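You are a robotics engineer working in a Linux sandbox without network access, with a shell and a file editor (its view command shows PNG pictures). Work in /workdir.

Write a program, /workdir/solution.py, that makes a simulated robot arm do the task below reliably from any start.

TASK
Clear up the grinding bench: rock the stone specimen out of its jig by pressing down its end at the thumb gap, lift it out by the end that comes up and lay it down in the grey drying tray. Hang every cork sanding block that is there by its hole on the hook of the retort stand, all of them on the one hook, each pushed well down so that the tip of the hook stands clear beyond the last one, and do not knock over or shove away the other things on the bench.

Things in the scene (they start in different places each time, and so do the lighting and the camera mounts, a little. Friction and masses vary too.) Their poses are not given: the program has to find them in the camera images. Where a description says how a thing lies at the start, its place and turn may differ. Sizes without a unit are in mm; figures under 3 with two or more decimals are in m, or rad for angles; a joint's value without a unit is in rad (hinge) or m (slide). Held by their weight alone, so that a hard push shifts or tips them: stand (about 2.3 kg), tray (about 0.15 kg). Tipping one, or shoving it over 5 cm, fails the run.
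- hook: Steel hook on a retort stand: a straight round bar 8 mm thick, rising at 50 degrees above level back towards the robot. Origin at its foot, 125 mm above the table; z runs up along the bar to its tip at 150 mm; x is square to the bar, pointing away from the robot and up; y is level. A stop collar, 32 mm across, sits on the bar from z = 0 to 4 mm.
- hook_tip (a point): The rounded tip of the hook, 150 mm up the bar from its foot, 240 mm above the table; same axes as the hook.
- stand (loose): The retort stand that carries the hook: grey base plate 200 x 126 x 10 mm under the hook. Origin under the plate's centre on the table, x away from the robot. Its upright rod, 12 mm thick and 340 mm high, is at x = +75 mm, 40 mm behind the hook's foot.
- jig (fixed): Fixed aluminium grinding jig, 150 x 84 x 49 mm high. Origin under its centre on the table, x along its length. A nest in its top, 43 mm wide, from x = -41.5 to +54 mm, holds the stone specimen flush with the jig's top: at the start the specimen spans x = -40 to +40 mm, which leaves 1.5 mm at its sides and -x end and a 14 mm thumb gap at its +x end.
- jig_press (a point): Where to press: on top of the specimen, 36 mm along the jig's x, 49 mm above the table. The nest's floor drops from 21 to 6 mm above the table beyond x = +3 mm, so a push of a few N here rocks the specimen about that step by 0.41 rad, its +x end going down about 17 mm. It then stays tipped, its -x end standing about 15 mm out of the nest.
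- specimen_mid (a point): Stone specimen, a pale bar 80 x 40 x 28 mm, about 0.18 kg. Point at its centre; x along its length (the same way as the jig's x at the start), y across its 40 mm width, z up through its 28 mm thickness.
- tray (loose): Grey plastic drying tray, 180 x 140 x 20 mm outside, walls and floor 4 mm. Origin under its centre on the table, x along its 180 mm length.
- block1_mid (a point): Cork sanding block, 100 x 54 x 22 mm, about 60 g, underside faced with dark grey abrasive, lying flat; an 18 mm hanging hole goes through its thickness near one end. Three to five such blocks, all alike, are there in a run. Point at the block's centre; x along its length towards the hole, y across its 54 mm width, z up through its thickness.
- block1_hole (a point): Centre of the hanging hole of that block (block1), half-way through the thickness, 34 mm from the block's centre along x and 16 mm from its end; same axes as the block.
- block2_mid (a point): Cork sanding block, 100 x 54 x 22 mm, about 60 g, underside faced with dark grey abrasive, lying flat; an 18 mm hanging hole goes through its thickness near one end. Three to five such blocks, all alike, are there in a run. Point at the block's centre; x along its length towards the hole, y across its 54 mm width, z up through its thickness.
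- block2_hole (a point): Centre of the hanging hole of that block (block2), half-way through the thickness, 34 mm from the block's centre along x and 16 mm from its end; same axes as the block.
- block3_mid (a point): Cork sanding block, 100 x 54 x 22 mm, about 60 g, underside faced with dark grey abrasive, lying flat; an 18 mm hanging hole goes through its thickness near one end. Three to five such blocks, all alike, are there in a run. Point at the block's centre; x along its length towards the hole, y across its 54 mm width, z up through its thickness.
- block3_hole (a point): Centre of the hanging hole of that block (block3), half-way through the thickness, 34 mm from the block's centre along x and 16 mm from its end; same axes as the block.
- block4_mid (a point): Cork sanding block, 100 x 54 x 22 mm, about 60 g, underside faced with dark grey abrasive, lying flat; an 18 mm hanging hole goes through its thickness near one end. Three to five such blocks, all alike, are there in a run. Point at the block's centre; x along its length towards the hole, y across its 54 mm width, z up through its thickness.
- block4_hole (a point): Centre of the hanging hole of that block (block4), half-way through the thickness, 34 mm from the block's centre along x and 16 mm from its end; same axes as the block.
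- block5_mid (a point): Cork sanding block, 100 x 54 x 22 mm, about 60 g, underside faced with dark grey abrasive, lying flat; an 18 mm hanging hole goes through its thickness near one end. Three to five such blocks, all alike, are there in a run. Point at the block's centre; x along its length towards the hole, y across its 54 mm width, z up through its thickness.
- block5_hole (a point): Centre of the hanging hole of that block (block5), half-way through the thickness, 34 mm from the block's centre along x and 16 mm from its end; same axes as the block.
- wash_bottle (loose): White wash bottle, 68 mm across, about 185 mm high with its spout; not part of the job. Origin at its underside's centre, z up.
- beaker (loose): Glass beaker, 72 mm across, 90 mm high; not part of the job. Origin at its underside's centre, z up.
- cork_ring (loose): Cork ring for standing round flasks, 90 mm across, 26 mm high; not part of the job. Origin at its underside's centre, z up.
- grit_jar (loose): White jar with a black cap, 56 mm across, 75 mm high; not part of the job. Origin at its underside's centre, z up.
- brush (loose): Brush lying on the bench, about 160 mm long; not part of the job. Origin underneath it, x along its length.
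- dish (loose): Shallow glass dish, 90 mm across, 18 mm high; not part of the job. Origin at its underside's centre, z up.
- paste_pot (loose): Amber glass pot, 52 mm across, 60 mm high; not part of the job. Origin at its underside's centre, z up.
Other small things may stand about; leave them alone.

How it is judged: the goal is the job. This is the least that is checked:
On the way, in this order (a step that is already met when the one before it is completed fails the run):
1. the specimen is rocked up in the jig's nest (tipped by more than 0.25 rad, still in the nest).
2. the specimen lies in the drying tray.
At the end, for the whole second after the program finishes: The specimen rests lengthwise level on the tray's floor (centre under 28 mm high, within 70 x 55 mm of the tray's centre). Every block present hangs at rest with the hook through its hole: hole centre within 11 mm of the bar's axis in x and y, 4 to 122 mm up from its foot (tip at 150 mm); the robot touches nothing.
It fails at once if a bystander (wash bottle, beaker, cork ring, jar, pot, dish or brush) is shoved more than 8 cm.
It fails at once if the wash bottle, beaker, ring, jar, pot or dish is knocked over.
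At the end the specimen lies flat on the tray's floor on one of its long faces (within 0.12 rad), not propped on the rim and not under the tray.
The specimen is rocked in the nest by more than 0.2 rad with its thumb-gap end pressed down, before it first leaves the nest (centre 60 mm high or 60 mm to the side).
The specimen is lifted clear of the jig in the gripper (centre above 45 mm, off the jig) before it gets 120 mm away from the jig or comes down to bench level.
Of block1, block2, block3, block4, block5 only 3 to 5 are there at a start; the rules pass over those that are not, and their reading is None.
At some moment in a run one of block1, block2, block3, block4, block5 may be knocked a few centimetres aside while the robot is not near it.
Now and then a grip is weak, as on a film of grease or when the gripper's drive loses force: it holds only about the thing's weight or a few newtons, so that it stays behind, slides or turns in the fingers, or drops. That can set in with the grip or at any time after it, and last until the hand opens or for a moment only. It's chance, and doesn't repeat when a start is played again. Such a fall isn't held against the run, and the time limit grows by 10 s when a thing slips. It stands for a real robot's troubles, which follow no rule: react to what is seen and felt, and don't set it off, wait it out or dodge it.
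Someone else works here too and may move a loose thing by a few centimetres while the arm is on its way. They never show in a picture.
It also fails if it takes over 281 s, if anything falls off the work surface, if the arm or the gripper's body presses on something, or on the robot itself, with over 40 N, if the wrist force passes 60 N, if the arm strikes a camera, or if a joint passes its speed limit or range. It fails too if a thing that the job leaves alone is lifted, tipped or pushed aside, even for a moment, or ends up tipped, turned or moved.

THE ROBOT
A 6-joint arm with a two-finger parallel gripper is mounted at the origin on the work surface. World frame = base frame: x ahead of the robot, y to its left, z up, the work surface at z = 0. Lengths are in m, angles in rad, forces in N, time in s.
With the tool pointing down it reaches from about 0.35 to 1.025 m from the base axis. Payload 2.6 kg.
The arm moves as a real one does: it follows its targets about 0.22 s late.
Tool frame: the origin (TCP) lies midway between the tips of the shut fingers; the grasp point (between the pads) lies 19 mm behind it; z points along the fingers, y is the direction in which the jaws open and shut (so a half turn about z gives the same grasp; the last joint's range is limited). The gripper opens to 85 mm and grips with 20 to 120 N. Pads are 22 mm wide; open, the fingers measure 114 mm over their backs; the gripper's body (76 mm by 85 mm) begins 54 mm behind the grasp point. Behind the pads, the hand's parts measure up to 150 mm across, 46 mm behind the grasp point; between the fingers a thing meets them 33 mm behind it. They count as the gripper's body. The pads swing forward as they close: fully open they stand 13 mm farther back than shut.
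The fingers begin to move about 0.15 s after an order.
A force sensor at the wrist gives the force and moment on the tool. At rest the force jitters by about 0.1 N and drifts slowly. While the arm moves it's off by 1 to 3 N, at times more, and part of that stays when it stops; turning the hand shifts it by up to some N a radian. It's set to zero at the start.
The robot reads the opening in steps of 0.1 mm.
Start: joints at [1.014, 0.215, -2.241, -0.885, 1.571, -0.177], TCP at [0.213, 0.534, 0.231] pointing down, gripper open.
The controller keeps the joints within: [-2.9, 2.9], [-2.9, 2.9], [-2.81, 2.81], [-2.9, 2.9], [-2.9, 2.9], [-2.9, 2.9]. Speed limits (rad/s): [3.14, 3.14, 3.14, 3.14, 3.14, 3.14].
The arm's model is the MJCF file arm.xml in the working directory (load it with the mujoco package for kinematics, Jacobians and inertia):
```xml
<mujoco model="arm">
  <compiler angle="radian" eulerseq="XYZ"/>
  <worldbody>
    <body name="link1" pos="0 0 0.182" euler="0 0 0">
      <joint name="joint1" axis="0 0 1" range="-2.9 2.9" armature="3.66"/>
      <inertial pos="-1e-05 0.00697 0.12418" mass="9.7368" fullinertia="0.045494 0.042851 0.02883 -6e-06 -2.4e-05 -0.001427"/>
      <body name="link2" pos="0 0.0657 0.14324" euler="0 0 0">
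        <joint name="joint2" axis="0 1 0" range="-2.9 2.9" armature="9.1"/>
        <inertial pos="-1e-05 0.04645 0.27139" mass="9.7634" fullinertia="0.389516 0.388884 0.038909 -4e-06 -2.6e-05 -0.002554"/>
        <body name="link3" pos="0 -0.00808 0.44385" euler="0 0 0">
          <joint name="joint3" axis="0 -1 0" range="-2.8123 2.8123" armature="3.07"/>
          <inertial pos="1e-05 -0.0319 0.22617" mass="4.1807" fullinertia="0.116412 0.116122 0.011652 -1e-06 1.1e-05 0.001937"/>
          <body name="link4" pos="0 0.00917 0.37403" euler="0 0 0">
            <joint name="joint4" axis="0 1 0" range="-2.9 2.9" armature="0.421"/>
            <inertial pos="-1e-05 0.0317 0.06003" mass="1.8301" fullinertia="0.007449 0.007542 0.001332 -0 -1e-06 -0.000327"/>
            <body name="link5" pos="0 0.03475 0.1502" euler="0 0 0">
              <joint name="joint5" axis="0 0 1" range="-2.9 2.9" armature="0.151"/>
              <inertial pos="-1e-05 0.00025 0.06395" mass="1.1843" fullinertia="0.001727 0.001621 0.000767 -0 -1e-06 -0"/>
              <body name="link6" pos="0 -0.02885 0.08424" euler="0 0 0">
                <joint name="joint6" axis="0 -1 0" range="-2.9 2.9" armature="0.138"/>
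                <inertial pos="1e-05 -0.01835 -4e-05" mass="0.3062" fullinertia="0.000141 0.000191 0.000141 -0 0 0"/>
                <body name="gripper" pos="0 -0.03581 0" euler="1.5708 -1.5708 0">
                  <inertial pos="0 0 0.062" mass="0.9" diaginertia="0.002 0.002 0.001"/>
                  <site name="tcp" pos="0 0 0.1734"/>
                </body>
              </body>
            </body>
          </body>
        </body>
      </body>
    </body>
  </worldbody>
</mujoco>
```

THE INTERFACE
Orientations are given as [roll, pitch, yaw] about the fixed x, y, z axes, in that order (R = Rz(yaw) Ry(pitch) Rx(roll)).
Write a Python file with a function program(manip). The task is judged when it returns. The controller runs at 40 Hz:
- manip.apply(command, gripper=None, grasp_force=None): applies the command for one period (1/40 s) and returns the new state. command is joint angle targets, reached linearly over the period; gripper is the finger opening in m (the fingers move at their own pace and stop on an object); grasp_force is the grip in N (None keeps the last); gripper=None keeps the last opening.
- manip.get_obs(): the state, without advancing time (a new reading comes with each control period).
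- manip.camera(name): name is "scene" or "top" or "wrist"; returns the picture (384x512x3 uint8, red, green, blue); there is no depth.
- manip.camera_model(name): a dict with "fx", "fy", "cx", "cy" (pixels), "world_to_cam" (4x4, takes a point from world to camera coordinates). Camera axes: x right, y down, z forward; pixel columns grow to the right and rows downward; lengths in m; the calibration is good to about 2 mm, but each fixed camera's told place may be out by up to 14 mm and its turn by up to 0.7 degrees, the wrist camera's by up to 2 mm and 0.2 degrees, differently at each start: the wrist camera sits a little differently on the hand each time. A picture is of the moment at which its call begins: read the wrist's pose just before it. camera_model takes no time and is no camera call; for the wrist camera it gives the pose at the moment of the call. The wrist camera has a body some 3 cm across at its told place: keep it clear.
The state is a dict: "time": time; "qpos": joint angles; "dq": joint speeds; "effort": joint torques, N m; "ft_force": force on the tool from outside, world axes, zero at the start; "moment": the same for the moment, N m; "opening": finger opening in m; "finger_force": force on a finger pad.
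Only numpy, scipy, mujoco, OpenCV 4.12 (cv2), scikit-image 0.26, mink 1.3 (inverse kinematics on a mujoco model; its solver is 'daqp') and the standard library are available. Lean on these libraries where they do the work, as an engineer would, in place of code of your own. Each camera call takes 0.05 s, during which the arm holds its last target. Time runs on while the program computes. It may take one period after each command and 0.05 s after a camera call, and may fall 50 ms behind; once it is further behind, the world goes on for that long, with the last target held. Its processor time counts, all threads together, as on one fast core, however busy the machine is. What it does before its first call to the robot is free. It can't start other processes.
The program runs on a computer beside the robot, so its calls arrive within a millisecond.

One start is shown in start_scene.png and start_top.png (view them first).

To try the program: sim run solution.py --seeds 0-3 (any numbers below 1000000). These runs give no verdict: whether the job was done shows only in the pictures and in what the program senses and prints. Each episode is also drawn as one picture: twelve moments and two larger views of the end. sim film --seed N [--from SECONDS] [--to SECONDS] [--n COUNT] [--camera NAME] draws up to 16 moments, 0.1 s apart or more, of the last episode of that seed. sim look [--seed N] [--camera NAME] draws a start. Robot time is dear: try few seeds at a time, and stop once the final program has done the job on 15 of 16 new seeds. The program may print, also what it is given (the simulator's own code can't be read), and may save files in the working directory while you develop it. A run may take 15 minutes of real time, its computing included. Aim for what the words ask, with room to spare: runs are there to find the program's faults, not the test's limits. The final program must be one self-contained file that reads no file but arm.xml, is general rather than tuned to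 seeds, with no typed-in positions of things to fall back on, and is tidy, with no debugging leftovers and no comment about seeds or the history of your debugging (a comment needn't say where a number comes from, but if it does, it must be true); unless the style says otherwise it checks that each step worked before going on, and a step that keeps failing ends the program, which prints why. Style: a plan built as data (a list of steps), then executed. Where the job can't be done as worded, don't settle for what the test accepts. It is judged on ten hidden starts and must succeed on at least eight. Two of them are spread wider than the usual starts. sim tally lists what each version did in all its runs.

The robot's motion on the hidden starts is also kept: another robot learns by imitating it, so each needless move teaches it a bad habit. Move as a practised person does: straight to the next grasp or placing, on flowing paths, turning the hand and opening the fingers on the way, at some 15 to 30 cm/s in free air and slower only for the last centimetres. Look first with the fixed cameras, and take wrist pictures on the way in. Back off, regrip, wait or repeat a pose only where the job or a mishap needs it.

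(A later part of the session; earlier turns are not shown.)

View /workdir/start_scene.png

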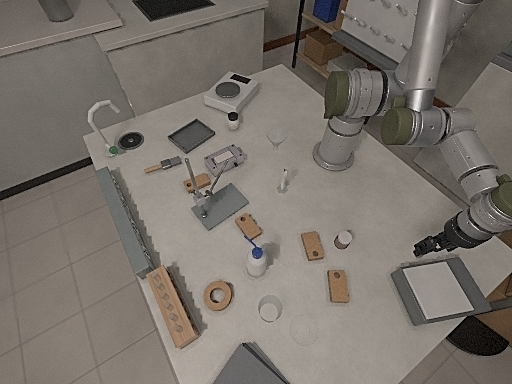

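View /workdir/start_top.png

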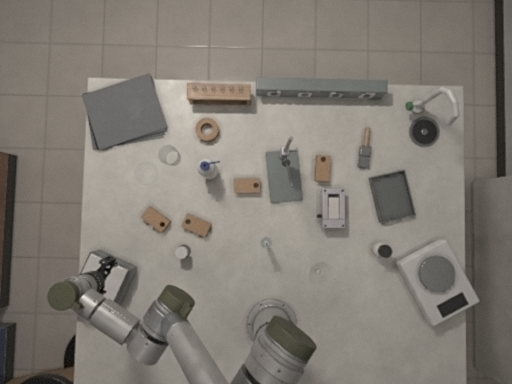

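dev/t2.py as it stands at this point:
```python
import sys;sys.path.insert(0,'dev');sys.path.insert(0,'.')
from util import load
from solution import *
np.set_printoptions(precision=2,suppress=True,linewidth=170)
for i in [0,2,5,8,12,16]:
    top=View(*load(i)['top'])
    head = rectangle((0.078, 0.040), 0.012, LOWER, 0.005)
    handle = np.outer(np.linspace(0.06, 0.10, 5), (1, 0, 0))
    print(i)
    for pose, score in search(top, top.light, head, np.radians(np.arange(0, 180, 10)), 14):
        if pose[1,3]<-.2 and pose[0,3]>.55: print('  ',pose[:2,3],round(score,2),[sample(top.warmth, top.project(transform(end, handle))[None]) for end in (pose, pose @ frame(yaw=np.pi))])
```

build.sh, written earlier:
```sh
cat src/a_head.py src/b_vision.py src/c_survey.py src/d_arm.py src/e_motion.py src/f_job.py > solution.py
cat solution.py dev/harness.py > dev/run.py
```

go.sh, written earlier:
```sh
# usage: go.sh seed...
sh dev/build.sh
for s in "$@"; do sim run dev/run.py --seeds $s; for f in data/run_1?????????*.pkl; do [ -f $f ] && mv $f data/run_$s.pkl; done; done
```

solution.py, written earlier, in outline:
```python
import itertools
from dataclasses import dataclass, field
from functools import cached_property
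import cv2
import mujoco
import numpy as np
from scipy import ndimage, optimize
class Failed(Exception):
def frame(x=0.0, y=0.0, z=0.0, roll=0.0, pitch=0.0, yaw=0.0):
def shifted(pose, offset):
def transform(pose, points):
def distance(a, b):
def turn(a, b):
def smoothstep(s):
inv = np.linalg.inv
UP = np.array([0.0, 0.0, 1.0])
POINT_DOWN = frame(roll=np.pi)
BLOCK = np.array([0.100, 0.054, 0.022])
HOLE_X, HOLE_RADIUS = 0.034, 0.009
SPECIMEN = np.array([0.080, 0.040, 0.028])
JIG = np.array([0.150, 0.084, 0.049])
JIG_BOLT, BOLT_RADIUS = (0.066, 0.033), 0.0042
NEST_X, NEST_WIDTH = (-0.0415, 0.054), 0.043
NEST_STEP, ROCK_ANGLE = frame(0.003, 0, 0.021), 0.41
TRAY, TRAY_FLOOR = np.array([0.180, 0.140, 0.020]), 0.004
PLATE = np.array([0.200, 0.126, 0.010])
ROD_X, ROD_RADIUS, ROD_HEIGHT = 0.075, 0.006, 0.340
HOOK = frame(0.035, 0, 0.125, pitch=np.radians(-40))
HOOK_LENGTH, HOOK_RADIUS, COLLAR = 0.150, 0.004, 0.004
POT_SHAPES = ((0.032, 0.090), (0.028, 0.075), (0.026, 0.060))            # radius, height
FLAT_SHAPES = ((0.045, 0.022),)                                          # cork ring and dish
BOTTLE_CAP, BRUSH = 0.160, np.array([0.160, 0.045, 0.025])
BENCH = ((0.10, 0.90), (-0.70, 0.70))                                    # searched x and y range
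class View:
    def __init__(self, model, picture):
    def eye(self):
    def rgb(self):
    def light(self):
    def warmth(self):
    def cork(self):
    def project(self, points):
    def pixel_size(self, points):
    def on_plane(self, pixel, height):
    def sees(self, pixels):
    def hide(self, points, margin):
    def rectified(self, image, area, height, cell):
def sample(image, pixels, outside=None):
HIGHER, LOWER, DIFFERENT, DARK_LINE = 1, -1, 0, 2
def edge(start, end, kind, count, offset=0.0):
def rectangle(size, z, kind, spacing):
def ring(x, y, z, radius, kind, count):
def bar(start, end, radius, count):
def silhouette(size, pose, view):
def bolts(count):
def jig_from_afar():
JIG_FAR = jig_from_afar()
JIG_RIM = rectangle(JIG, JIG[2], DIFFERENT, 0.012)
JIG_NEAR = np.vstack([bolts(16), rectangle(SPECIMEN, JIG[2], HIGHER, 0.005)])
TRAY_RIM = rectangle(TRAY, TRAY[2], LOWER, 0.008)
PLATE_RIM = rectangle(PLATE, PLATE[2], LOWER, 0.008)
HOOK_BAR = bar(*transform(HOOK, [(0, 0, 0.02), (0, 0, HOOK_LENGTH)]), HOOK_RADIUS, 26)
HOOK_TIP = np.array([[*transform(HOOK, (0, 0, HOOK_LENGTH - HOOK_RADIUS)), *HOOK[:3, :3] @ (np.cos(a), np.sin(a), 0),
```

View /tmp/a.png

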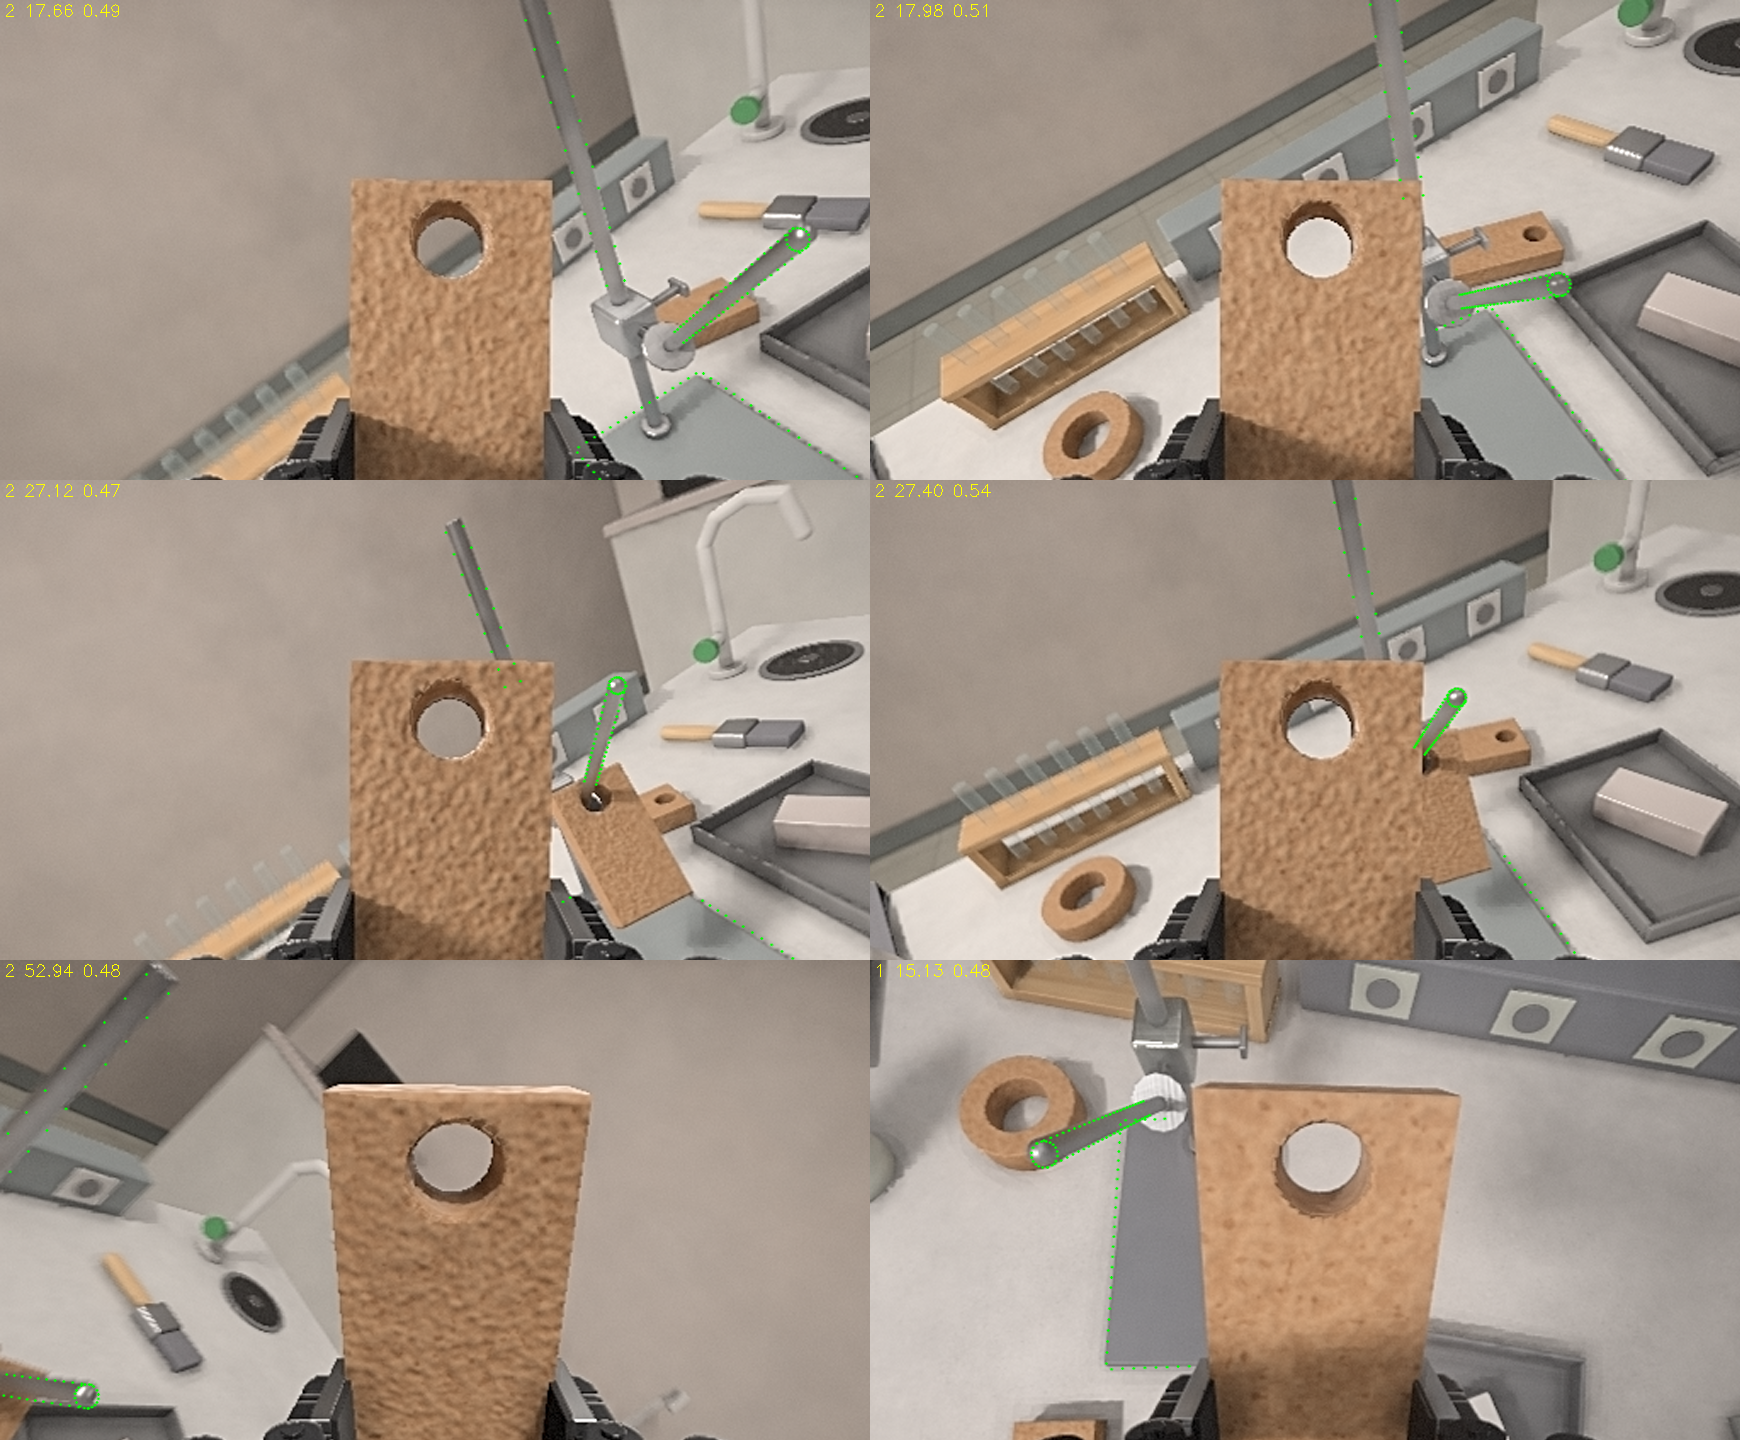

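```bash
cd /workdir; cat > dev/t2.py <<'E'
import sys,pickle;sys.path.insert(0,'dev');sys.path.insert(0,'.')
from solution import *
np.set_printoptions(precision=4,suppress=True)
for s in [2,1]:
  log,pics=pickle.load(open(f'data/run_{s}.pkl','rb'))
  for p in pics:
    F=[f for f in p['fits'] if len(f[0])>100 and (f[0][:,6]!=0).any()]
    if p['name']=='wrist' and F:
        v=View(p['model'],p['im']);v.hidden=p['hidden'];o,a,b,sc,r=F[0]
        c=polish(v,o[:-18],b,{'x':.005,'y':.005,'z':.002,'yaw':.03})
        T=c@HOOK;tip=HOOK_TIP.copy();tip[:,:3]=transform(inv(HOOK),tip[:,:3]);tip[:,3:6]=tip[:,3:6]@HOOK[:3,:3]
        t,_=fit(v,v.light,tip,T,{'z':.008})
        print(s,(c@HOOK@frame(z=.15))[:3,3],(b@HOOK@frame(z=.15))[:3,3],(inv(T)@t)[2,3].round(4),_)
E
python dev/t2.py
```

```text
2 [ 0.4977 -0.0362  0.2433] [ 0.5005 -0.0375  0.2399] 0.002 0.46417495608329773
2 [ 0.4897 -0.033   0.2574] [ 0.4992 -0.0413  0.2399] -0.004 0.42225316166877747
2 [ 0.493  -0.0363  0.2444] [ 0.4985 -0.0401  0.2399] 0.0004 0.4486178159713745
2 [ 0.4998 -0.0398  0.2381] [ 0.4991 -0.0411  0.2399] 0.0058 0.5923030376434326
2 [ 0.5004 -0.0374  0.241 ] [ 0.4996 -0.0418  0.2399] 0.0062 0.5630099177360535
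1 [0.6035 0.1008 0.2434] [0.6044 0.1021 0.2399] -0.0012 0.41485872864723206
```

```bash
cd /workdir && wc -l src/*.py && cat src/a_head.py src/f_job.py | head -c 29000
```

```bash
cd /workdir && cat src/a_head.py src/f_job.py | tail -c +29001
```

```bash
cd /workdir && cat src/e_motion.py
```

```bash
cd /workdir && cat src/b_vision.py
```

```bash
cd /workdir && cat src/c_survey.py src/d_arm.py
```

```bash
cd /workdir && for f in dev/harness.py dev/go.sh dev/build.sh dev/show.py dev/sub.py dev/util.py dev/t_survey.py; do echo "## $f"; cat $f; done; ls data pics | head -80; sim tally
```

```text
   77 src/a_head.py
  277 src/b_vision.py
  110 src/c_survey.py
  178 src/d_arm.py
  301 src/e_motion.py
  697 src/f_job.py
 1640 total
"""Clear the grinding bench: specimen from its jig to the tray, cork blocks onto the hook.

The fixed cameras give the layout; wrist pictures taken on the way in correct each move.
The job is a list of steps (make_plan) that execute() works through; every step checks its
own result. Poses are 4x4 matrices; lengths are in m, angles in rad.
"""
import itertools
from dataclasses import dataclass, field
from functools import cached_property

import cv2
import mujoco
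import numpy as np
from scipy import ndimage, optimize

cv2.setNumThreads(1)


class Failed(Exception):
    """A step did not have the effect it should have had."""


# ---------------------------------------------------------------- geometry

def frame(x=0.0, y=0.0, z=0.0, roll=0.0, pitch=0.0, yaw=0.0):
    pose, quat, matrix = np.eye(4), np.zeros(4), np.zeros(9)
    mujoco.mju_euler2Quat(quat, [roll, pitch, yaw], "XYZ")
    mujoco.mju_quat2Mat(matrix, quat)
    pose[:3, :3], pose[:3, 3] = matrix.reshape(3, 3), (x, y, z)
    return pose


def shifted(pose, offset):
    """The pose moved by an offset in world axes."""
    pose = pose.copy()
    pose[:3, 3] += offset
    return pose


def transform(pose, points):
    return np.asarray(points) @ pose[:3, :3].T + pose[:3, 3]


def distance(a, b):
    return np.linalg.norm(a[:3, 3] - b[:3, 3])


def turn(a, b):
    return np.arccos(np.clip((np.trace(a[:3, :3].T @ b[:3, :3]) - 1) / 2, -1, 1))


def smoothstep(s):
    s = np.clip(s, 0, 1)
    return s * s * (3 - 2 * s)


inv = np.linalg.inv
UP = np.array([0.0, 0.0, 1.0])
POINT_DOWN = frame(roll=np.pi)

BLOCK = np.array([0.100, 0.054, 0.022])
HOLE_X, HOLE_RADIUS = 0.034, 0.009
SPECIMEN = np.array([0.080, 0.040, 0.028])
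JIG = np.array([0.150, 0.084, 0.049])
JIG_BOLT, BOLT_RADIUS = (0.066, 0.033), 0.0042
NEST_X, NEST_WIDTH = (-0.0415, 0.054), 0.043
NEST_STEP, ROCK_ANGLE = frame(0.003, 0, 0.021), 0.41
TRAY, TRAY_FLOOR = np.array([0.180, 0.140, 0.020]), 0.004
PLATE = np.array([0.200, 0.126, 0.010])
ROD_X, ROD_RADIUS, ROD_HEIGHT = 0.075, 0.006, 0.340
HOOK = frame(0.035, 0, 0.125, pitch=np.radians(-40))
HOOK_LENGTH, HOOK_RADIUS, COLLAR = 0.150, 0.004, 0.004
POT_SHAPES = ((0.032, 0.090), (0.028, 0.075), (0.026, 0.060))            # radius, height
FLAT_SHAPES = ((0.045, 0.022),)                                          # cork ring and dish
BOTTLE_CAP, BRUSH = 0.160, np.array([0.160, 0.045, 0.025])
BENCH = ((0.10, 0.90), (-0.70, 0.70))                                    # searched x and y range


# ---------------------------------------------------------------- what is known about the bench

class Bench:
    """Poses of everything on the bench, kept up to date from the cameras."""

    def __init__(self, robot):
        top, scene = robot.look("top"), robot.look("scene")
        self.blocks = find_blocks(top)
        self.tray = find_tray(top)
        self.stand, offset = find_stand(top, scene, [self.tray])
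        self.jig = find_jig(top, [self.tray, self.stand])
        self.bystanders = find_bystanders(top, scene, offset, self.footprints())
        self.camera = frame(*scene.eye)
        self.stand_in_scene = fit(scene, scene.light, STAND, shifted(self.stand, offset), FLAT)[0]
        self.top_offset = np.zeros(3)       # from where the top camera puts things to where they are
        self.hook_seen = False              # whether the wrist camera has fixed the hook where it now is
        self.block_count = len(self.blocks)
        self.hung = []                      # height on the hook of each block there
        self.stack_loose = False            # whether the last block hung may have stuck short of its place
        self.carried = None                 # the block in the hand, or the size of the specimen in it
        self.slips = 0                      # how often it has shifted there
        self.in_hand = None                 # pose in the tool frame of what is carried
        self.vacated = []                   # poses from which blocks have been taken
        self.specimen = "flat"              # flat or tipped in the nest, lost, or its pose and upright size

    def footprints(self):
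        return [(self.tray, TRAY), (self.stand, PLATE), (self.jig, JIG)] + [(b.pose, BLOCK) for b in self.blocks]

    def floor(self, pose):
        """Height of what a thing at this pose would rest on."""
        supports = ((self.jig, JIG, JIG[2]), (self.stand, PLATE, PLATE[2]), (self.tray, TRAY, TRAY_FLOOR))
        return next((height for at, size, height in supports if covers([(at, size)], 0)(pose[:3, 3])), 0.0)

    def on_hook(self, height, twist=0.0):
        """Pose of a block with its hole so far up the hook, turned about it."""
        return self.stand @ HOOK @ frame(z=height, yaw=twist) @ frame(-HOLE_X)

    def things(self, without=()):
        """The obstacles, less some kinds or some blocks."""
        things = {"stand": [self.stand], "jig": [self.jig], "tray": [self.tray], "camera": [self.camera],
                  "block": [block.pose for block in self.blocks if block not in without],
                  "hung": [self.on_hook(height) for height in self.hung], **self.bystanders}
        return {name: poses for name, poses in things.items() if name not in without}

    def shift_all(self, offset):
        """Correct the top camera's error, as found by a close look at one thing."""
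        self.top_offset += offset
        self.stand, self.tray, self.jig = [shifted(pose, offset) for pose in (self.stand, self.tray, self.jig)]
        for block in self.blocks:
            block.pose = shifted(block.pose, offset)
        self.bystanders = {name: [shifted(pose, offset) for pose in poses] for name, poses in self.bystanders.items()}

    def look_down(self, robot):
        """A top picture, with that camera's error taken out."""
        top = robot.look("top")
        top.from_world = top.from_world @ frame(*-self.top_offset)
        return top

    def stand_moved(self, robot):
        """Follow the stand with the scene camera; True if it is no longer where it was."""
        scene = robot.look("scene")
        scene.hidden |= cv2.dilate((scene.cork > 0.5).astype(np.uint8), np.ones((5, 5), np.uint8))
        was = self.stand_in_scene
        near, staying = fit(scene, scene.light, STAND, was, {"x": 0.002, "y": 0.002, "yaw": 0.01})
        far, going = fit(scene, scene.light, STAND, was, {"x": 0.045, "y": 0.045, "yaw": 0.25})
        print("     scene", (near - was)[:2, 3].round(4), round(staying, 2), (far - was)[:2, 3].round(4), round(going, 2))
        if going < max(staying + 0.05, 0.3):
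            return False
        self.stand, self.stand_in_scene, self.hook_seen = self.stand @ inv(was) @ far, far, False
        return True

    def missing(self):
        return self.block_count - len(self.hung) - len(self.blocks)

    def update_blocks(self, view, found):
        """Take in the blocks found in a picture; keep those known that it could not have shown."""
        stack = self.stand @ frame(-0.01), np.array([0.10, 0.05])
        found = [b for b in found if not (self.hung and covers([stack], 0)(view.on_plane(
            view.project(b.pose[:3, 3]), 0.14)))]
        for block in self.blocks:
            shown = view.sees(view.project(transform(block.pose, box_corners(BLOCK / 2)))).all()
            if (block.overturned or not shown) and all(distance(block.pose, other.pose) > 0.05 for other in found):
                found.append(block)
        for block in found:
            block.pose = frame(*view.on_plane(view.project(transform(block.pose, UP * BLOCK[2] / 2)), self.floor(block.pose) + BLOCK[2])
                               - UP * BLOCK[2] / 2) @ shifted(block.pose, -block.pose[:3, 3]) if block not in self.blocks else block.pose
        self.blocks = found


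def ranked(robot, options):
    """Goals in order of cost, from (extra cost, goal) pairs; a narrow clearance counts against a goal."""
    start, costs = robot.posture, []
    for extra, goal in options:
        gap = min(robot.arm.gap(joints) for joints in goal.joints[::-3])
        costs.append((extra + effort(start, goal.postures[0]) + cramped(gap), goal))
    return [goal for _, goal in sorted(costs, key=lambda item: item[0])]


def cramped(gap):
    return 400 * max(0.014 - gap, 0) + 20 * (gap < 0)


def look_at(robot, bench, spot, height):
    """A wrist picture of a spot on the bench, from above and with the hand open."""
    robot.release(0.085)
    robot.arm.arrange(bench.things(), 0.085)
    poses = [frame(*spot[:2], z, yaw=yaw) @ frame(-0.02) @ POINT_DOWN
             for yaw in np.radians(np.arange(0, 360, 30)) for z in (height, height + 0.08, height + 0.16)]
    robot.follow(robot.plan(ranked(robot, [(8 * pose[2, 3], goal) for pose in poses
                                           for goal in goals_for(robot.arm, Track.at(pose), [1])])))
    robot.settle()
    return robot.look("wrist")


def topple(robot, bench, pose, size):
    """Push over a box that stands on a narrow face; its y axis is its thinnest."""
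    robot.release(0.0)
    robot.arm.arrange(bench.things(without=["tray"]), 0.0)
    options = []
    for side, yaw in itertools.product((1, -1), (0, np.pi)):
        way = side * pose[:3, 1]
        start = shifted(pose @ frame(z=size[2] / 2 - 0.014, yaw=yaw) @ POINT_DOWN, -(size[1] / 2 + 0.022) * way)
        landing = shifted(pose, (size[1] + size[2]) / 2 * way)
        track = descent(start, 0.08).then((0.016 + 0.75 * size[1]) * way, 0.05)
        crowd = min([distance(landing, other) for name, poses in bench.things(without=["tray"]).items()
                     for other in poses] + [0.15])
        options += [(-40 * crowd, goal) for goal in goals_for(robot.arm, track, [1])]
    robot.follow(robot.plan(ranked(robot, options)), touch=(UP, 6))
    robot.settle()


# ---------------------------------------------------------------- the specimen

PRESS = frame(0.035, 0, JIG[2] - 0.009)
PRESS_SLIDE = 0.005                         # the pressed spot swings this far towards the thumb gap
FLUSH = frame(z=JIG[2] - SPECIMEN[2] / 2)
TIPPED = NEST_STEP @ frame(pitch=ROCK_ANGLE) @ inv(NEST_STEP) @ FLUSH
PINCH = frame(-0.018, 0, JIG[2] + 0.0015 - setback(SPECIMEN[1]))
SPECIMEN_TOP = rectangle(SPECIMEN, SPECIMEN[2] / 2, HIGHER, 0.004)
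SPECIMEN_OPENING, SPECIMEN_FORCE = 0.056, 80


def sight_jig(view, guess):
    yaws = np.arctan2(guess[1, 0], guess[0, 0]) + np.radians([-6, -3, 0, 3, 6])
    jig, score = search(view, view.light, JIG_NEAR, yaws, 2, around(guess, 0.12), 0.002)[0]
    ends = [jig, jig @ frame(yaw=np.pi)]
    return ends[np.argmax([fit(view, view.light, JIG_FAR, end, {"x": 0.001})[1] for end in ends])], score


def sight_specimen(view, bench, spot):
    """Where the specimen is: 'flat' or 'tipped' in the nest, or its pose and upright size, or 'lost'."""
    found = [(fit(view, view.light, SPECIMEN_TOP, bench.jig @ place, {"x": 0.005, "y": 0.002, "z": 0.002})[1] + 0.1, name)
             for name, place in (("flat", FLUSH), ("tipped", TIPPED))]
    for size in (SPECIMEN, SPECIMEN[[0, 2, 1]], SPECIMEN[[1, 2, 0]]):
        for floor in (0.002, JIG[2]):
            outline = rectangle(size, floor + size[2], HIGHER, 0.004)
            for pose, _ in search(view, view.light, outline, np.radians(np.arange(0, 180, 10)), 3,
                                  around(frame(*spot), 0.2), 0.003):
                if abs(bench.floor(pose) - floor) < 0.01:
                    pose = shifted(pose, (bench.floor(pose) + size[2] / 2) * UP)
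                    top = rectangle(size, size[2] / 2, HIGHER, 0.004)
                    pose, score = fit(view, view.light, top, pose, {"x": 0.003, "y": 0.003, "z": 0.004, "yaw": 0.05})
                    whole = view.sees(edge_pixels(view, top, pose)[0]).mean()
                    found.append((score * whole * (0.85 if size[2] > size[0] else 1), (pose, size)))
    score, where = max(found, key=lambda item: item[0])
    print("     specimen", sorted([round(s, 2) for s, _ in found])[::-1][:5], where)
    return where if score > 0.3 else "lost"


def recover_specimen(robot, bench):
    """Find the specimen after it has slipped, and lay it over if it stands on end."""
    spot = robot.pose[:3, 3]
    for height in (0.16, 0.26, 0.16):
        bench.specimen = sight_specimen(look_at(robot, bench, spot, height), bench, spot)
        if bench.specimen in ("flat", "tipped"):
            return
        if bench.specimen != "lost":
            pose, size = bench.specimen
            if size[2] < size[0]:
                return
            topple(robot, bench, pose, size)
            bench.specimen, spot = "lost", pose[:3, 3]
    raise Failed("the specimen is nowhere to be seen")


def rock_specimen(robot, bench):
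    """Press the specimen's end at the thumb gap with the shut fingertips."""
    if bench.specimen == "lost":
        recover_specimen(robot, bench)
    if bench.specimen != "flat":
        return
    robot.step(gripper=0.0)
    robot.arm.arrange(bench.things(without=["jig"]), SPECIMEN_OPENING)
    slide = PRESS_SLIDE * bench.jig[:3, 0]
    options = []
    for yaw in (0, np.pi):
        above = shifted(bench.jig @ PRESS @ frame(yaw=yaw) @ POINT_DOWN, 0.012 * UP - slide)
        track = descent(above, 0.06).then(slide - 0.012 * UP, 0.035)
        options += [(yaw / 2, goal) for goal in goals_for(robot.arm, track, [1])]
    move = robot.plan(ranked(robot, options))

    robot.follow(move, until=0.19)
    jig, score = sight_jig(robot.look("wrist"), bench.jig)
    if score > 0.3 and distance(jig, bench.jig) < 0.045:
        aim = bench.jig
        bench.shift_all(jig[:3, 3] - aim[:3, 3])
        bench.jig = jig
        if turn(jig, aim) > 0.3:
            robot.abandon(move, "the jig's thumb gap is at its other end")
        robot.correct(move, jig @ inv(aim) @ move.goal.track.poses)
    robot.follow(move, until=0.075)
    view = robot.look("wrist")
    jig, score = fit(view, view.light, JIG_NEAR, bench.jig, {"x": 0.005, "y": 0.005, "yaw": 0.04})
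    if score < 0.3:
        robot.abandon(move, "the jig is not under the hand")
    robot.correct(move, jig @ inv(bench.jig) @ move.goal.track.poses)
    bench.jig = jig
    blocked = robot.follow(move, touch=(UP, 15))
    robot.settle(0.002)
    if blocked and robot.pose[2, 3] > JIG[2] - 0.005:
        raise Failed("the specimen did not give way")
    bench.specimen = "tipped"


def grip_specimen(robot, bench):
    """Grip the specimen by its raised end or, if it has fallen out of the nest, by its middle."""
    if bench.specimen == "tipped":
        pose, size, grasp = bench.jig @ TIPPED, SPECIMEN, bench.jig @ PINCH
    else:
        pose, size = bench.specimen
        grasp = pose @ frame(z=size[2] / 2 - 0.018)
    pressing = robot.pose[2, 3] < JIG[2]
    robot.way_out = [(0.016 * UP, 0.15)] if pressing else []
    robot.arm.arrange(bench.things(without=["jig", "tray"]), SPECIMEN_OPENING)
    tracks = [descent(grasp @ frame(yaw=yaw) @ POINT_DOWN, 0.06, start=JIG[2] + 0.016 if pressing else HOVER)
              for yaw in (0, np.pi)]
    move = robot.plan(ranked(robot, [(0, goal) for track in tracks for goal in goals_for(robot.arm, track, [1])]),
                      rise=not pressing)
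    bench.specimen = "lost"
    robot.follow(move, until=move.left[0] - 0.004)
    robot.step(gripper=SPECIMEN_OPENING)
    if robot.follow(move, touch=(UP, 8)):
        raise Failed("the fingers landed on something")
    robot.settle()
    robot.step(gripper=0.0, grasp_force=SPECIMEN_FORCE)
    robot.grip(size[1], SPECIMEN_FORCE)
    bench.in_hand = inv(robot.pose) @ pose
    bench.carried = size
    robot.way_out = [(0.035 * UP, 0.10), (0.030 * UP, 0.2)]


def lay_in_tray(robot, bench):
    """Carry the specimen to the tray, levelling it on the way, and set it down."""
    robot.arm.arrange(bench.things(without=["tray"]), SPECIMEN_OPENING)
    size = bench.carried
    options = []
    for yaw in np.radians(np.arange(0, 360, 30)):
        rest = bench.tray @ frame(z=TRAY_FLOOR + size[2] / 2, yaw=yaw)
        track = descent(shifted(rest, 0.005 * UP) @ inv(bench.in_hand), 0.06).then(-0.008 * UP, 0.025)
        options += [(abs(np.sin(yaw)), goal) for goal in goals_for(robot.arm, track, [1])]
    move = robot.plan(ranked(robot, options))

    for until in (0.17, 0.09):
        robot.follow(move, until=until)
        view = robot.look("wrist")
        view.hide(transform(robot.pose @ bench.in_hand, box_corners(size / 2)), 5)
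        tray, score = fit(view, view.light, TRAY_RIM, bench.tray, {"x": 0.05, "y": 0.05, "yaw": 0.2})
        if score > 0.3:
            robot.correct(move, frame(*(tray - bench.tray)[:3, 3]) @ move.goal.track.poses)
            bench.tray = tray
    robot.follow(move, touch=(UP, 3.5))
    robot.settle()
    rest = move.goal.track.poses[-1] @ bench.in_hand
    rest[2, 3] = TRAY_FLOOR + size[2] / 2
    robot.release(SPECIMEN_OPENING)
    robot.await_opening(0.048)
    view = robot.look("wrist")
    top = rectangle(size, size[2] / 2, HIGHER, 0.004)
    rest, score = fit(view, view.light, top, rest, FLAT)
    print("     laid", round(score, 2), (inv(bench.tray) @ rest)[:3, 3].round(3))
    if score < 0.45 or not lies_in_tray(bench, rest, size):
        recover_specimen(robot, bench)
        if bench.specimen in ("flat", "tipped") or not lies_in_tray(bench, *bench.specimen):
            raise Failed("the specimen does not lie flat in the tray")


def lies_in_tray(bench, pose, size):
    return covers([(bench.tray, TRAY)], -0.004)(transform(pose, box_corners(size / 2))).all()


# ---------------------------------------------------------------- the blocks

BLOCK_OPENING, BLOCK_FORCE, TAMP_OPENING = 0.065, 70, 0.036
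ENTRY = HOOK_LENGTH + BLOCK[2] / 2 + 0.016  # height on the hook from which a block is slid on
WELL_DOWN = 0.068                           # the first blocks may be let go here: the next ones push them on
GRIPS = [                                   # distance from the hole, lean away from it, cost
    (0.068, -0.17, 0.0), (0.064, -0.10, 0.0), (0.055, 0.0, 0.1), (0.052, 0.26, 0.0), (0.070, 0.0, 0.3),
    (0.034, 0.0, 0.3), (0.020, -0.17, 0.5), (0.034, 0.35, 0.5)]
TAMP = frame(HOLE_X, 0, BLOCK[2] / 2 + 0.007, pitch=-0.75) @ POINT_DOWN


def grip_pose(back, lean):
    """The tool's pose on a block, camera towards the hole, fingertips just short of the underside."""
    z = 0.0035 - BLOCK[2] / 2 + 0.011 * abs(np.sin(lean)) - setback(BLOCK[1])
    return frame(HOLE_X - back, 0, z, pitch=-lean) @ POINT_DOWN


def hook_goals(robot, bench, grip, below, opening=BLOCK_OPENING):
    """(cost, goal) pairs for sliding a block in a grip down onto so many others, as far as the hand has room."""
    arm = robot.arm
    arm.arrange(bench.things(without=["hung"]), opening)
    seat = COLLAR + BLOCK[2] * (below + 0.5)
    heights = np.linspace(ENTRY, seat - 0.006, int((ENTRY - seat) / 0.006))
    speeds = np.select([heights > HOOK_LENGTH + 0.002, heights < seat + 0.008,
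                        heights < max(bench.hung, default=0) + 0.035], [0.04, 0.025, 0.08], 0.12)
    least = np.searchsorted(-heights, -max(seat - 0.005, WELL_DOWN)) + 1
    for wrist, twists in ((1, (0, -25, 25, -50, 50)), (-1, (0, -12, 12, -24, 24, -36, 36))):
        unwind = 1 - 0.65 * smoothstep((0.135 - heights) / 0.05) * (wrist > 0)
        for twist in np.radians(twists):
            poses = np.array([bench.on_hook(h, twist * share) @ grip for h, share in zip(heights, unwind)])
            for goal in goals_for(arm, Track(poses[:least], speeds[:least]), [wrist]):
                if goal.joints[0, 2] < -2.70 or any(arm.gap(joints) < 0.008 for joints in goal.joints[::-4]):
                    continue
                for deeper in goals_for(arm, Track(poses, speeds), [wrist]):
                    count = least + sum(1 for _ in itertools.takewhile(
                        lambda joints: arm.gap(joints) > 0.012, deeper.joints[least:]))
                    goal = Goal(Track(poses[:count], speeds[:count]), wrist, deeper.postures[:count], deeper.joints[:count])
                yield 1.5 * abs(twist) + 0.024 * (len(poses) - len(goal.joints)) + 2.5 * (wrist < 0), goal


def from_the_side(arm, options):
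    """The same goals, entered on a curve from either side so that the wrist camera sees the hook past the block."""
    s = np.linspace(1, 0, 8)[:-1]
    for cost, goal in options:
        entry = goal.track.poses[0]
        for side in (1, -1):
            curve = [shifted(entry, side * 0.075 * k * k * entry[:3, 1] + 0.006 * k * UP) for k in s]
            track = Track(np.array([*curve, *goal.track.poses]), np.r_[0.06 + 0.14 * s, goal.track.speeds])
            for longer in goals_for(arm, track, [goal.wrist]):
                if arm.gap(longer.joints[0]) > 0.012:
                    yield cost, longer


@dataclass
class Grasp:
    cost: float
    gap: float
    block: Block
    opening: float
    goal: Goal


def grasp_goals(robot, bench, grips):
    """(cost, block, opening, goal, grip) for gripping each block in each of the (cost, grip) ways."""
    arm, start = robot.arm, robot.posture
    for block, skew in itertools.product(bench.blocks, (0, -0.16, 0.16, -0.32, 0.32)):
        if skew and abs(arm.postures([block.pose @ POINT_DOWN], 1)[0, 5]) < 2.7:
            continue                        # a skewed grip is only for blocks beyond joint 6's range
        opening = BLOCK_OPENING + 0.03 * abs(skew)
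        arm.arrange(bench.things(without=[block, "tray"] if bench.floor(block.pose) else [block]), opening)
        for (cost, grip, onward), rise in itertools.product(grips, (0, 0.0055)):
            pose = shifted(block.pose @ grip, rise * UP)
            pose[:3, :3] = frame(yaw=skew)[:3, :3] @ pose[:3, :3]
            for goal in goals_for(arm, descent(pose, 0.08, 0.025)):
                gap = min(arm.gap(joints) for joints in goal.joints[::-3])
                yield Grasp(cost + 100 * rise + 5 * abs(skew) + cramped(gap) + effort(start, goal.postures[0])
                            + onward(goal.postures[0]), gap, block, opening, goal)


def grasps_for_hanging(robot, bench):
    """Grasps from which a block can go straight to the hook, best first."""
    def onward(hangs):
        # The way to the hook must be gone sooner or later. Far blocks go first while the hook is unseen.
        return lambda start: min(cost + effort(start, hang.postures[0]) for cost, hang in hangs) - (
            1.5 if bench.hook_seen else 2.5) * np.linalg.norm(start[:3] - hangs[0][1].postures[0, :3]) / SPEED

    grips = [(cost, grip_pose(back, lean)) for back, lean, cost in GRIPS]
    grips = [(cost, grip, list(hook_goals(robot, bench, grip, len(bench.hung)))) for cost, grip in grips]
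    return sorted(grasp_goals(robot, bench, [(cost, grip, onward(hangs)) for cost, grip, hangs in grips if hangs]),
                  key=lambda grasp: grasp.cost)


def grasps_for_moving(robot, bench):
    """Any grasps that would get a hemmed-in block out into the open, best first."""
    grips = [(abs(lean), grip_pose(back, lean) @ frame(yaw=yaw), lambda start: 0)
             for back in (0, 0.034, 0.068) for lean in (0, -0.3, 0.3, -0.5, 0.5) for yaw in (0, np.pi)]
    return sorted(grasp_goals(robot, bench, grips), key=lambda grasp: grasp.cost)


def sight_held(robot, bench, view, shifted_far=False):
    """The carried block's pose in the hand, or None if it does not show near where it should."""
    block, tool = bench.carried, robot.pose
    hidden = view.hidden
    view.hidden = hidden * (1 - cv2.dilate((view.cork > 0.9).astype(np.uint8), np.ones((7, 7), np.uint8)))
    if shifted_far:
        pad = frame(z=-0.011)
        starts = [tool @ pad @ frame(pitch=pitch) @ inv(pad) @ bench.in_hand for pitch in np.arange(-1.8, 0.5, 0.2)]
        tries = [block.fit(view, pose, {"x": 0.015, "z": 0.012, "pitch": 0.12}) for pose in starts]
        pose, score = max(tries, key=lambda item: item[1])
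    else:
        pose, score = block.fit(view, tool @ bench.in_hand, {"x": 0.004, "y": 0.003, "z": 0.004})
    pose = block.polish(view, pose, {"x": 0.003, "y": 0.003, "z": 0.003, "pitch": 0.1 if shifted_far else 0.01})
    view.hidden = hidden
    held, hole = inv(tool) @ pose, frame(HOLE_X)
    print("     held", (inv(bench.in_hand @ hole) @ held @ hole)[:3, 3].round(4), round(turn(held, bench.in_hand), 3), round(score, 2))
    if score < 0.35 or not shifted_far and distance(held @ hole, bench.in_hand @ hole) > 0.0055:
        return None
    return held


def grip_is_sound(robot, bench):
    """Measure how the block now sits in the hand; True if it can be hung like that."""
    held = sight_held(robot, bench, robot.look("wrist"), shifted_far=True)
    if held is None:
        return False
    bench.slips += distance(held @ frame(HOLE_X), bench.in_hand @ frame(HOLE_X)) > 0.004
    bench.in_hand = held
    x, _, z = transform(inv(held), (0, 0, -setback(BLOCK[1])))
    return (bench.slips < 2 and robot.state["finger_force"] > 0.5 * BLOCK_FORCE
            and abs(x) < BLOCK[0] / 2 - 0.005 and -BLOCK[2] / 2 < z < BLOCK[2] / 2 - 0.005
            and any(hook_goals(robot, bench, inv(held), len(bench.hung))))


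def set_down(robot, bench):
    """Lay the carried block on a spot that a block has been taken from."""
    grip = inv(bench.in_hand)
    lean = np.arctan2(grip[0, 2], -grip[2, 2])
    droop = lean - np.clip(lean, -0.5, 0.5)
    level = frame(np.clip(grip[0, 3], -0.04, 0.04), 0, -0.004) @ frame(pitch=droop) @ shifted(grip, -grip[:3, 3])
    robot.arm.arrange(bench.things(), BLOCK_OPENING)
    options = []
    for spot, yaw in itertools.product(bench.vacated, (0, np.pi)):
        spot = spot @ frame(yaw=yaw)
        # A dangling block is drawn backwards as it comes down, so that it swings out flat.
        slant = 0.09 * (UP + 0.5 * (droop > 0.4) * spot[:3, 0])
        track = descent(shifted(spot @ level, slant), 0.1)
        track = track.then(-slant, 0.05) if droop else track.then(-0.75 * slant, 0.15).then(-0.25 * slant, 0.04)
        options += [(3 * (spot[2, 3] > BLOCK[2] / 2 + 0.002), goal) for goal in goals_for(robot.arm, track, [1])]
    goals = ranked(robot, options)
    robot.arm.arrange(bench.things(), BLOCK_OPENING, bench.in_hand)
    move = robot.plan(goals[:8])
    robot.follow(move, until=0.12)
    robot.follow(move, touch=(UP, 3.5))
    robot.settle()
    robot.release(BLOCK_OPENING + 0.005)
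    robot.await_opening(BLOCK_OPENING)


def seek_blocks(robot, bench):
    """Find a block that was dropped or set down: from here, from above, and with the arm out of the way."""
    robot.release(0.085)
    robot.await_opening(0.060)
    here = robot.pose[:3, 3]
    aside = frame(yaw=-np.sign(here[1]) * 0.9)[:3, :3] @ here * 0.5 / np.hypot(*here[:2])
    for spot, height in ((here, 0.16), (here, 0.28), (aside, 0.25), (here, 0.16)):
        views = [look_at(robot, bench, spot, height), bench.look_down(robot)]
        for view, area in zip(views, (around(frame(*spot), 0.3), BENCH)):
            bench.update_blocks(view, find_blocks(view, area))
            if bench.missing() > 0:
                bench.blocks += [block for block in find_blocks(view, area, overturned=True)
                                 if all(distance(block.pose, other.pose) > 0.04 for other in bench.blocks)][:1]
            if bench.missing() <= 0:
                return
        for size in (BLOCK[[0, 2, 1]], BLOCK[[1, 2, 0]]):
            for pose in find_boxes(views[1], views[1].cork, size, BENCH):
                print("     standing", pose[:3, 3], size)
    raise Failed("a block is nowhere to be seen")


def pick_block(robot, bench):
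    """Grip the handiest block by its sides."""
    if robot.held_width:
        if grip_is_sound(robot, bench):
            return
        set_down(robot, bench)
    top = bench.look_down(robot)
    bench.update_blocks(top, find_blocks(top))
    if bench.missing() > 0:
        seek_blocks(robot, bench)
    grasps, hemmed_in = grasps_for_hanging(robot, bench), False
    if not grasps or grasps[0].gap < 0.002:
        others = grasps_for_moving(robot, bench)
        hemmed_in = bool(others) and (not grasps or others[0].gap > grasps[0].gap + 0.004)
        grasps = others if hemmed_in else grasps
    robot.arm.arrange(bench.things(), BLOCK_OPENING)
    move = robot.plan([grasp.goal for grasp in grasps[:6]])
    grasp = next(grasp for grasp in grasps if grasp.goal is move.goal)
    print("     gap", round(grasp.gap, 4), hemmed_in, grasp.goal.wrist)
    block = grasp.block
    robot.await_opening(min(robot.opening, 0.060))
    robot.follow(move, until=move.left[0] - 0.04)
    robot.release(grasp.opening)

    seen = False
    for until in (0.19, 0.085):
        robot.follow(move, until=until)
        seen |= home_in(robot, bench, move, grasp)
    if not seen:
        bench.blocks.remove(block)
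        robot.abandon(move, "the block is not under the hand")
    if robot.follow(move, touch=(UP, 8)):
        raise Failed("the fingers landed on something")
    robot.settle(0.003)
    held = inv(robot.pose) @ block.pose
    robot.step(gripper=
```

```text
0.0, grasp_force=BLOCK_FORCE)
    bench.stand_moved(robot)
    robot.grip(BLOCK[1], BLOCK_FORCE)
    squared = frame(yaw=np.pi * (held[0, 0] < 0))       # the closing jaws centre the block and turn it square
    held = squared @ held
    bench.in_hand = squared @ frame(held[0, 3], 0, held[2, 3], pitch=np.arctan2(-held[2, 0], held[0, 0])) @ POINT_DOWN
    bench.blocks.remove(block)
    bench.carried, bench.slips = block, 0
    if hemmed_in:
        set_down(robot, bench)
        raise Failed("the block first had to be moved into the open")
    bench.vacated.append(block.pose)


def home_in(robot, bench, move, grasp):
    """Correct the way down to a block from a wrist picture; False if the picture does not show it."""
    block, aim = grasp.block, grasp.block.pose
    view = robot.look("wrist")
    found = [b.pose for b in find_blocks(view, around(aim, 0.14), block.overturned, aim[2, 3] - BLOCK[2] / 2)
             if all(distance(b.pose, other.pose) > 0.03 for other in bench.blocks if other is not block)]
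    if not found:
        return False
    block.pose = block.polish(view, min(found, key=lambda pose: distance(pose, aim)), {"x": 0.003, "y": 0.003, "yaw": 0.05})
    print("     block", (block.pose - aim)[:3, 3].round(4), round(turn(block.pose, aim), 3))
    if turn(block.pose, aim) > 0.5:
        robot.abandon(move, "the block has been moved")
    robot.correct(move, block.pose @ inv(aim) @ move.goal.track.poses)
    if distance(block.pose, aim) > 0.015:
        robot.arm.arrange(bench.things(without=[block]), grasp.opening)
        if min(robot.arm.gap(joints) for joints in move.goal.joints[::-3]) < min(grasp.gap - 0.002, 0.006):
            robot.abandon(move, "the block has been moved close to something")
    return True


def hole_height(robot, bench):
    return (inv(bench.stand @ HOOK) @ robot.pose @ bench.in_hand @ frame(HOLE_X))[2, 3]


def sight_hook(robot, bench, view):
    """The stand's pose from a wrist picture, or None if the hook's tip is not in plain view."""
    view.hide(transform(robot.pose @ bench.in_hand, box_corners(BLOCK / 2)), 3)
    if not view.sees(edge_pixels(view, HOOK_TIP, bench.stand)[0]).all():
        return None
    bare = (transform(inv(HOOK), STAND_NEAR[:, :3])[:, 2] > max(bench.hung, default=0) + 0.015) & (STAND_NEAR[:, 6] != 0)
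    cork = cv2.dilate(view.cork, np.ones((15, 15), np.uint8))
    plain = sample(cork, edge_pixels(view, STAND_NEAR, bench.stand)[0][None])[0] < 0.5
    outline = STAND_NEAR[bare | plain]
    reach = 0.006 if bench.hook_seen else 0.025
    stand, score = fit(view, view.light, outline, bench.stand, {"x": reach, "y": reach, "yaw": 2 * reach})
    bar = fit(view, view.light, STAND_NEAR[bare], stand, {"x": 0.0003})[1]
    print("     hook", ((stand - bench.stand) @ HOOK @ frame(z=.15))[:3, 3].round(4), round(score, 2), round(bar, 2))
    return stand if score > 0.35 and bar > 0.3 else None


def hang_block(robot, bench):
    """Thread the block onto the hook and push it down."""
    options = list(hook_goals(robot, bench, inv(bench.in_hand), len(bench.hung)))
    if not bench.hook_seen:
        options = list(from_the_side(robot.arm, options))
    robot.arm.arrange(bench.things(), BLOCK[1], bench.in_hand)
    start = robot.posture
    move = robot.plan([goal for _, goal in sorted(options, key=lambda o: o[0] + effort(start, o[1].postures[0]))][:6])
    axis = (bench.stand @ HOOK)[:3, 2]
    entry = move.left_at(np.argmin(np.abs(move.goal.track.speeds - 0.04)))

    for before in (0.11, 0.055):
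        robot.follow(move, until=entry + before)
        view = robot.look("wrist")
        held = sight_held(robot, bench, view)
        if held is None:
            robot.abandon(move, "the block has shifted in the fingers")
        stand = sight_hook(robot, bench, view)
        if stand is None:
            stand = bench.stand
        else:
            bench.hook_seen = True
        robot.correct(move, stand @ inv(bench.stand) @ move.goal.track.poses @ bench.in_hand @ inv(held))
        bench.stand, bench.in_hand = stand, held
    robot.held_width = robot.state["opening"]
    robot.follow(move, until=entry + 0.012)
    if abs(robot.state["opening"] - robot.held_width) > 0.0005:
        robot.abandon(move, "the block has shifted in the fingers")
    if bench.stand_moved(robot) or not bench.hook_seen:
        robot.abandon(move, "the hook is not where it was expected")

    try:
        if robot.follow(move, until=entry - 0.036, touch=(axis, 4)):
            bench.hook_seen = False
            raise Failed("the hook missed the hole")
        robot.follow(move, touch=(axis, 8))
    except Failed:
        if robot.held_width or hole_height(robot, bench) > HOOK_LENGTH - 0.005:
            robot.way_out = [(max(ENTRY - hole_height(robot, bench), 0.01) * axis, 0.1)]
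            raise
    robot.settle(0.002)
    height = hole_height(robot, bench)
    view = robot.look("wrist")
    stuck = not robot.held_width or sight_held(robot, bench, view) is None
    seat = COLLAR + BLOCK[2] * (len(bench.hung) + 0.5)
    print("     hung", round(height, 4), round(seat, 4), stuck, robot.wrist, robot.target.round(2))
    bench.stack_loose = stuck or height > max(seat + 0.005, WELL_DOWN + 0.003)
    bench.hung = [min(h, height - BLOCK[2] * (len(bench.hung) - k)) for k, h in enumerate(bench.hung)] + [height]
    robot.release(BLOCK_OPENING)
    bench.carried = None
    robot.way_out = [(0.045 * axis, 0.2)]


def tamp_stack(robot, bench):
    """Press the blocks down the hook with the fingertips, if the last one may have stuck."""
    if not bench.stack_loose:
        return
    bench.stand_moved(robot)
    options = list(hook_goals(robot, bench, TAMP, len(bench.hung) - 1, TAMP_OPENING))
    bench.hung[-1] = HOOK_LENGTH - BLOCK[2] / 2
    robot.arm.arrange(bench.things(), BLOCK_OPENING)
    start = robot.posture
    move = robot.plan([goal for _, goal in sorted(options, key=lambda o: o[0] + effort(start, o[1].postures[0]))])
    axis = (bench.stand @ HOOK)[:3, 2]
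    robot.await_opening(0.060)
    robot.follow(move, until=move.left[0] - 0.05)
    robot.release(TAMP_OPENING)
    robot.follow(move, until=move.left_at(0))
    robot.follow(move, touch=(axis, 8))
    robot.settle()
    bench.in_hand = inv(TAMP)
    bench.hung[-1] = hole_height(robot, bench)
    print("     tamped", bench.hung)
    robot.way_out = [((ENTRY - bench.hung[-1]) * axis, 0.15)]
    bench.stack_loose = bench.hung[-1] > max(COLLAR + BLOCK[2] * len(bench.hung), WELL_DOWN) + 0.004
    if bench.stack_loose:
        raise Failed("the blocks are stuck high on the hook")


def withdraw(robot, bench):
    """Take the hand clear, and make sure that no block is left on the bench."""
    robot.await_opening(robot.opening)
    robot.way_out.append((0.05 * UP, 0.2))
    robot.leave()
    for view in (bench.look_down(robot), robot.look("wrist")):
        bench.update_blocks(view, find_blocks(view))
    robot.look("scene")
    if bench.blocks:
        bench.block_count = len(bench.hung) + len(bench.blocks)
        raise Failed("a block is still on the bench")


# ---------------------------------------------------------------- the plan

@dataclass
class Step:
    name: str
    run: object
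    back: int = 0                           # how many steps to go back when it fails
    tries: int = 5


def make_plan(bench):
    plan = [Step("rock the specimen", rock_specimen),
            Step("grip the specimen", grip_specimen, back=1),
            Step("lay the specimen in the tray", lay_in_tray, back=2)]
    for number in range(1, bench.block_count + 1):
        plan += [Step(f"pick block {number}", pick_block), Step(f"hang block {number}", hang_block, back=1)]
    return plan + [Step("press the blocks down", tamp_stack, tries=3), Step("clear the bench", withdraw, back=3)]


def execute(plan, robot, bench):
    index = 0
    while index < len(plan):
        step = plan[index]
        try:
            print(round(robot.state["time"], 2), step.name)
            step.run(robot, bench)
            index += 1
        except Failed as why:
            step.tries -= 1
            print(f"{robot.state['time']:.1f} s, {step.name}: {why}")
            if step.tries == 0:
                print(f"Giving up: cannot {step.name}.")
                return
            index -= step.back
    print(f"Done: the specimen is in the tray and {len(bench.hung)} blocks are on the hook.")


def program(manip):
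    arm = Arm()
    robot = Robot(manip, arm)
    try:
        bench = Bench(robot)
    except Failed as why:
        print(f"Giving up: {why}.")
        return
    execute(make_plan(bench), robot, bench)
```

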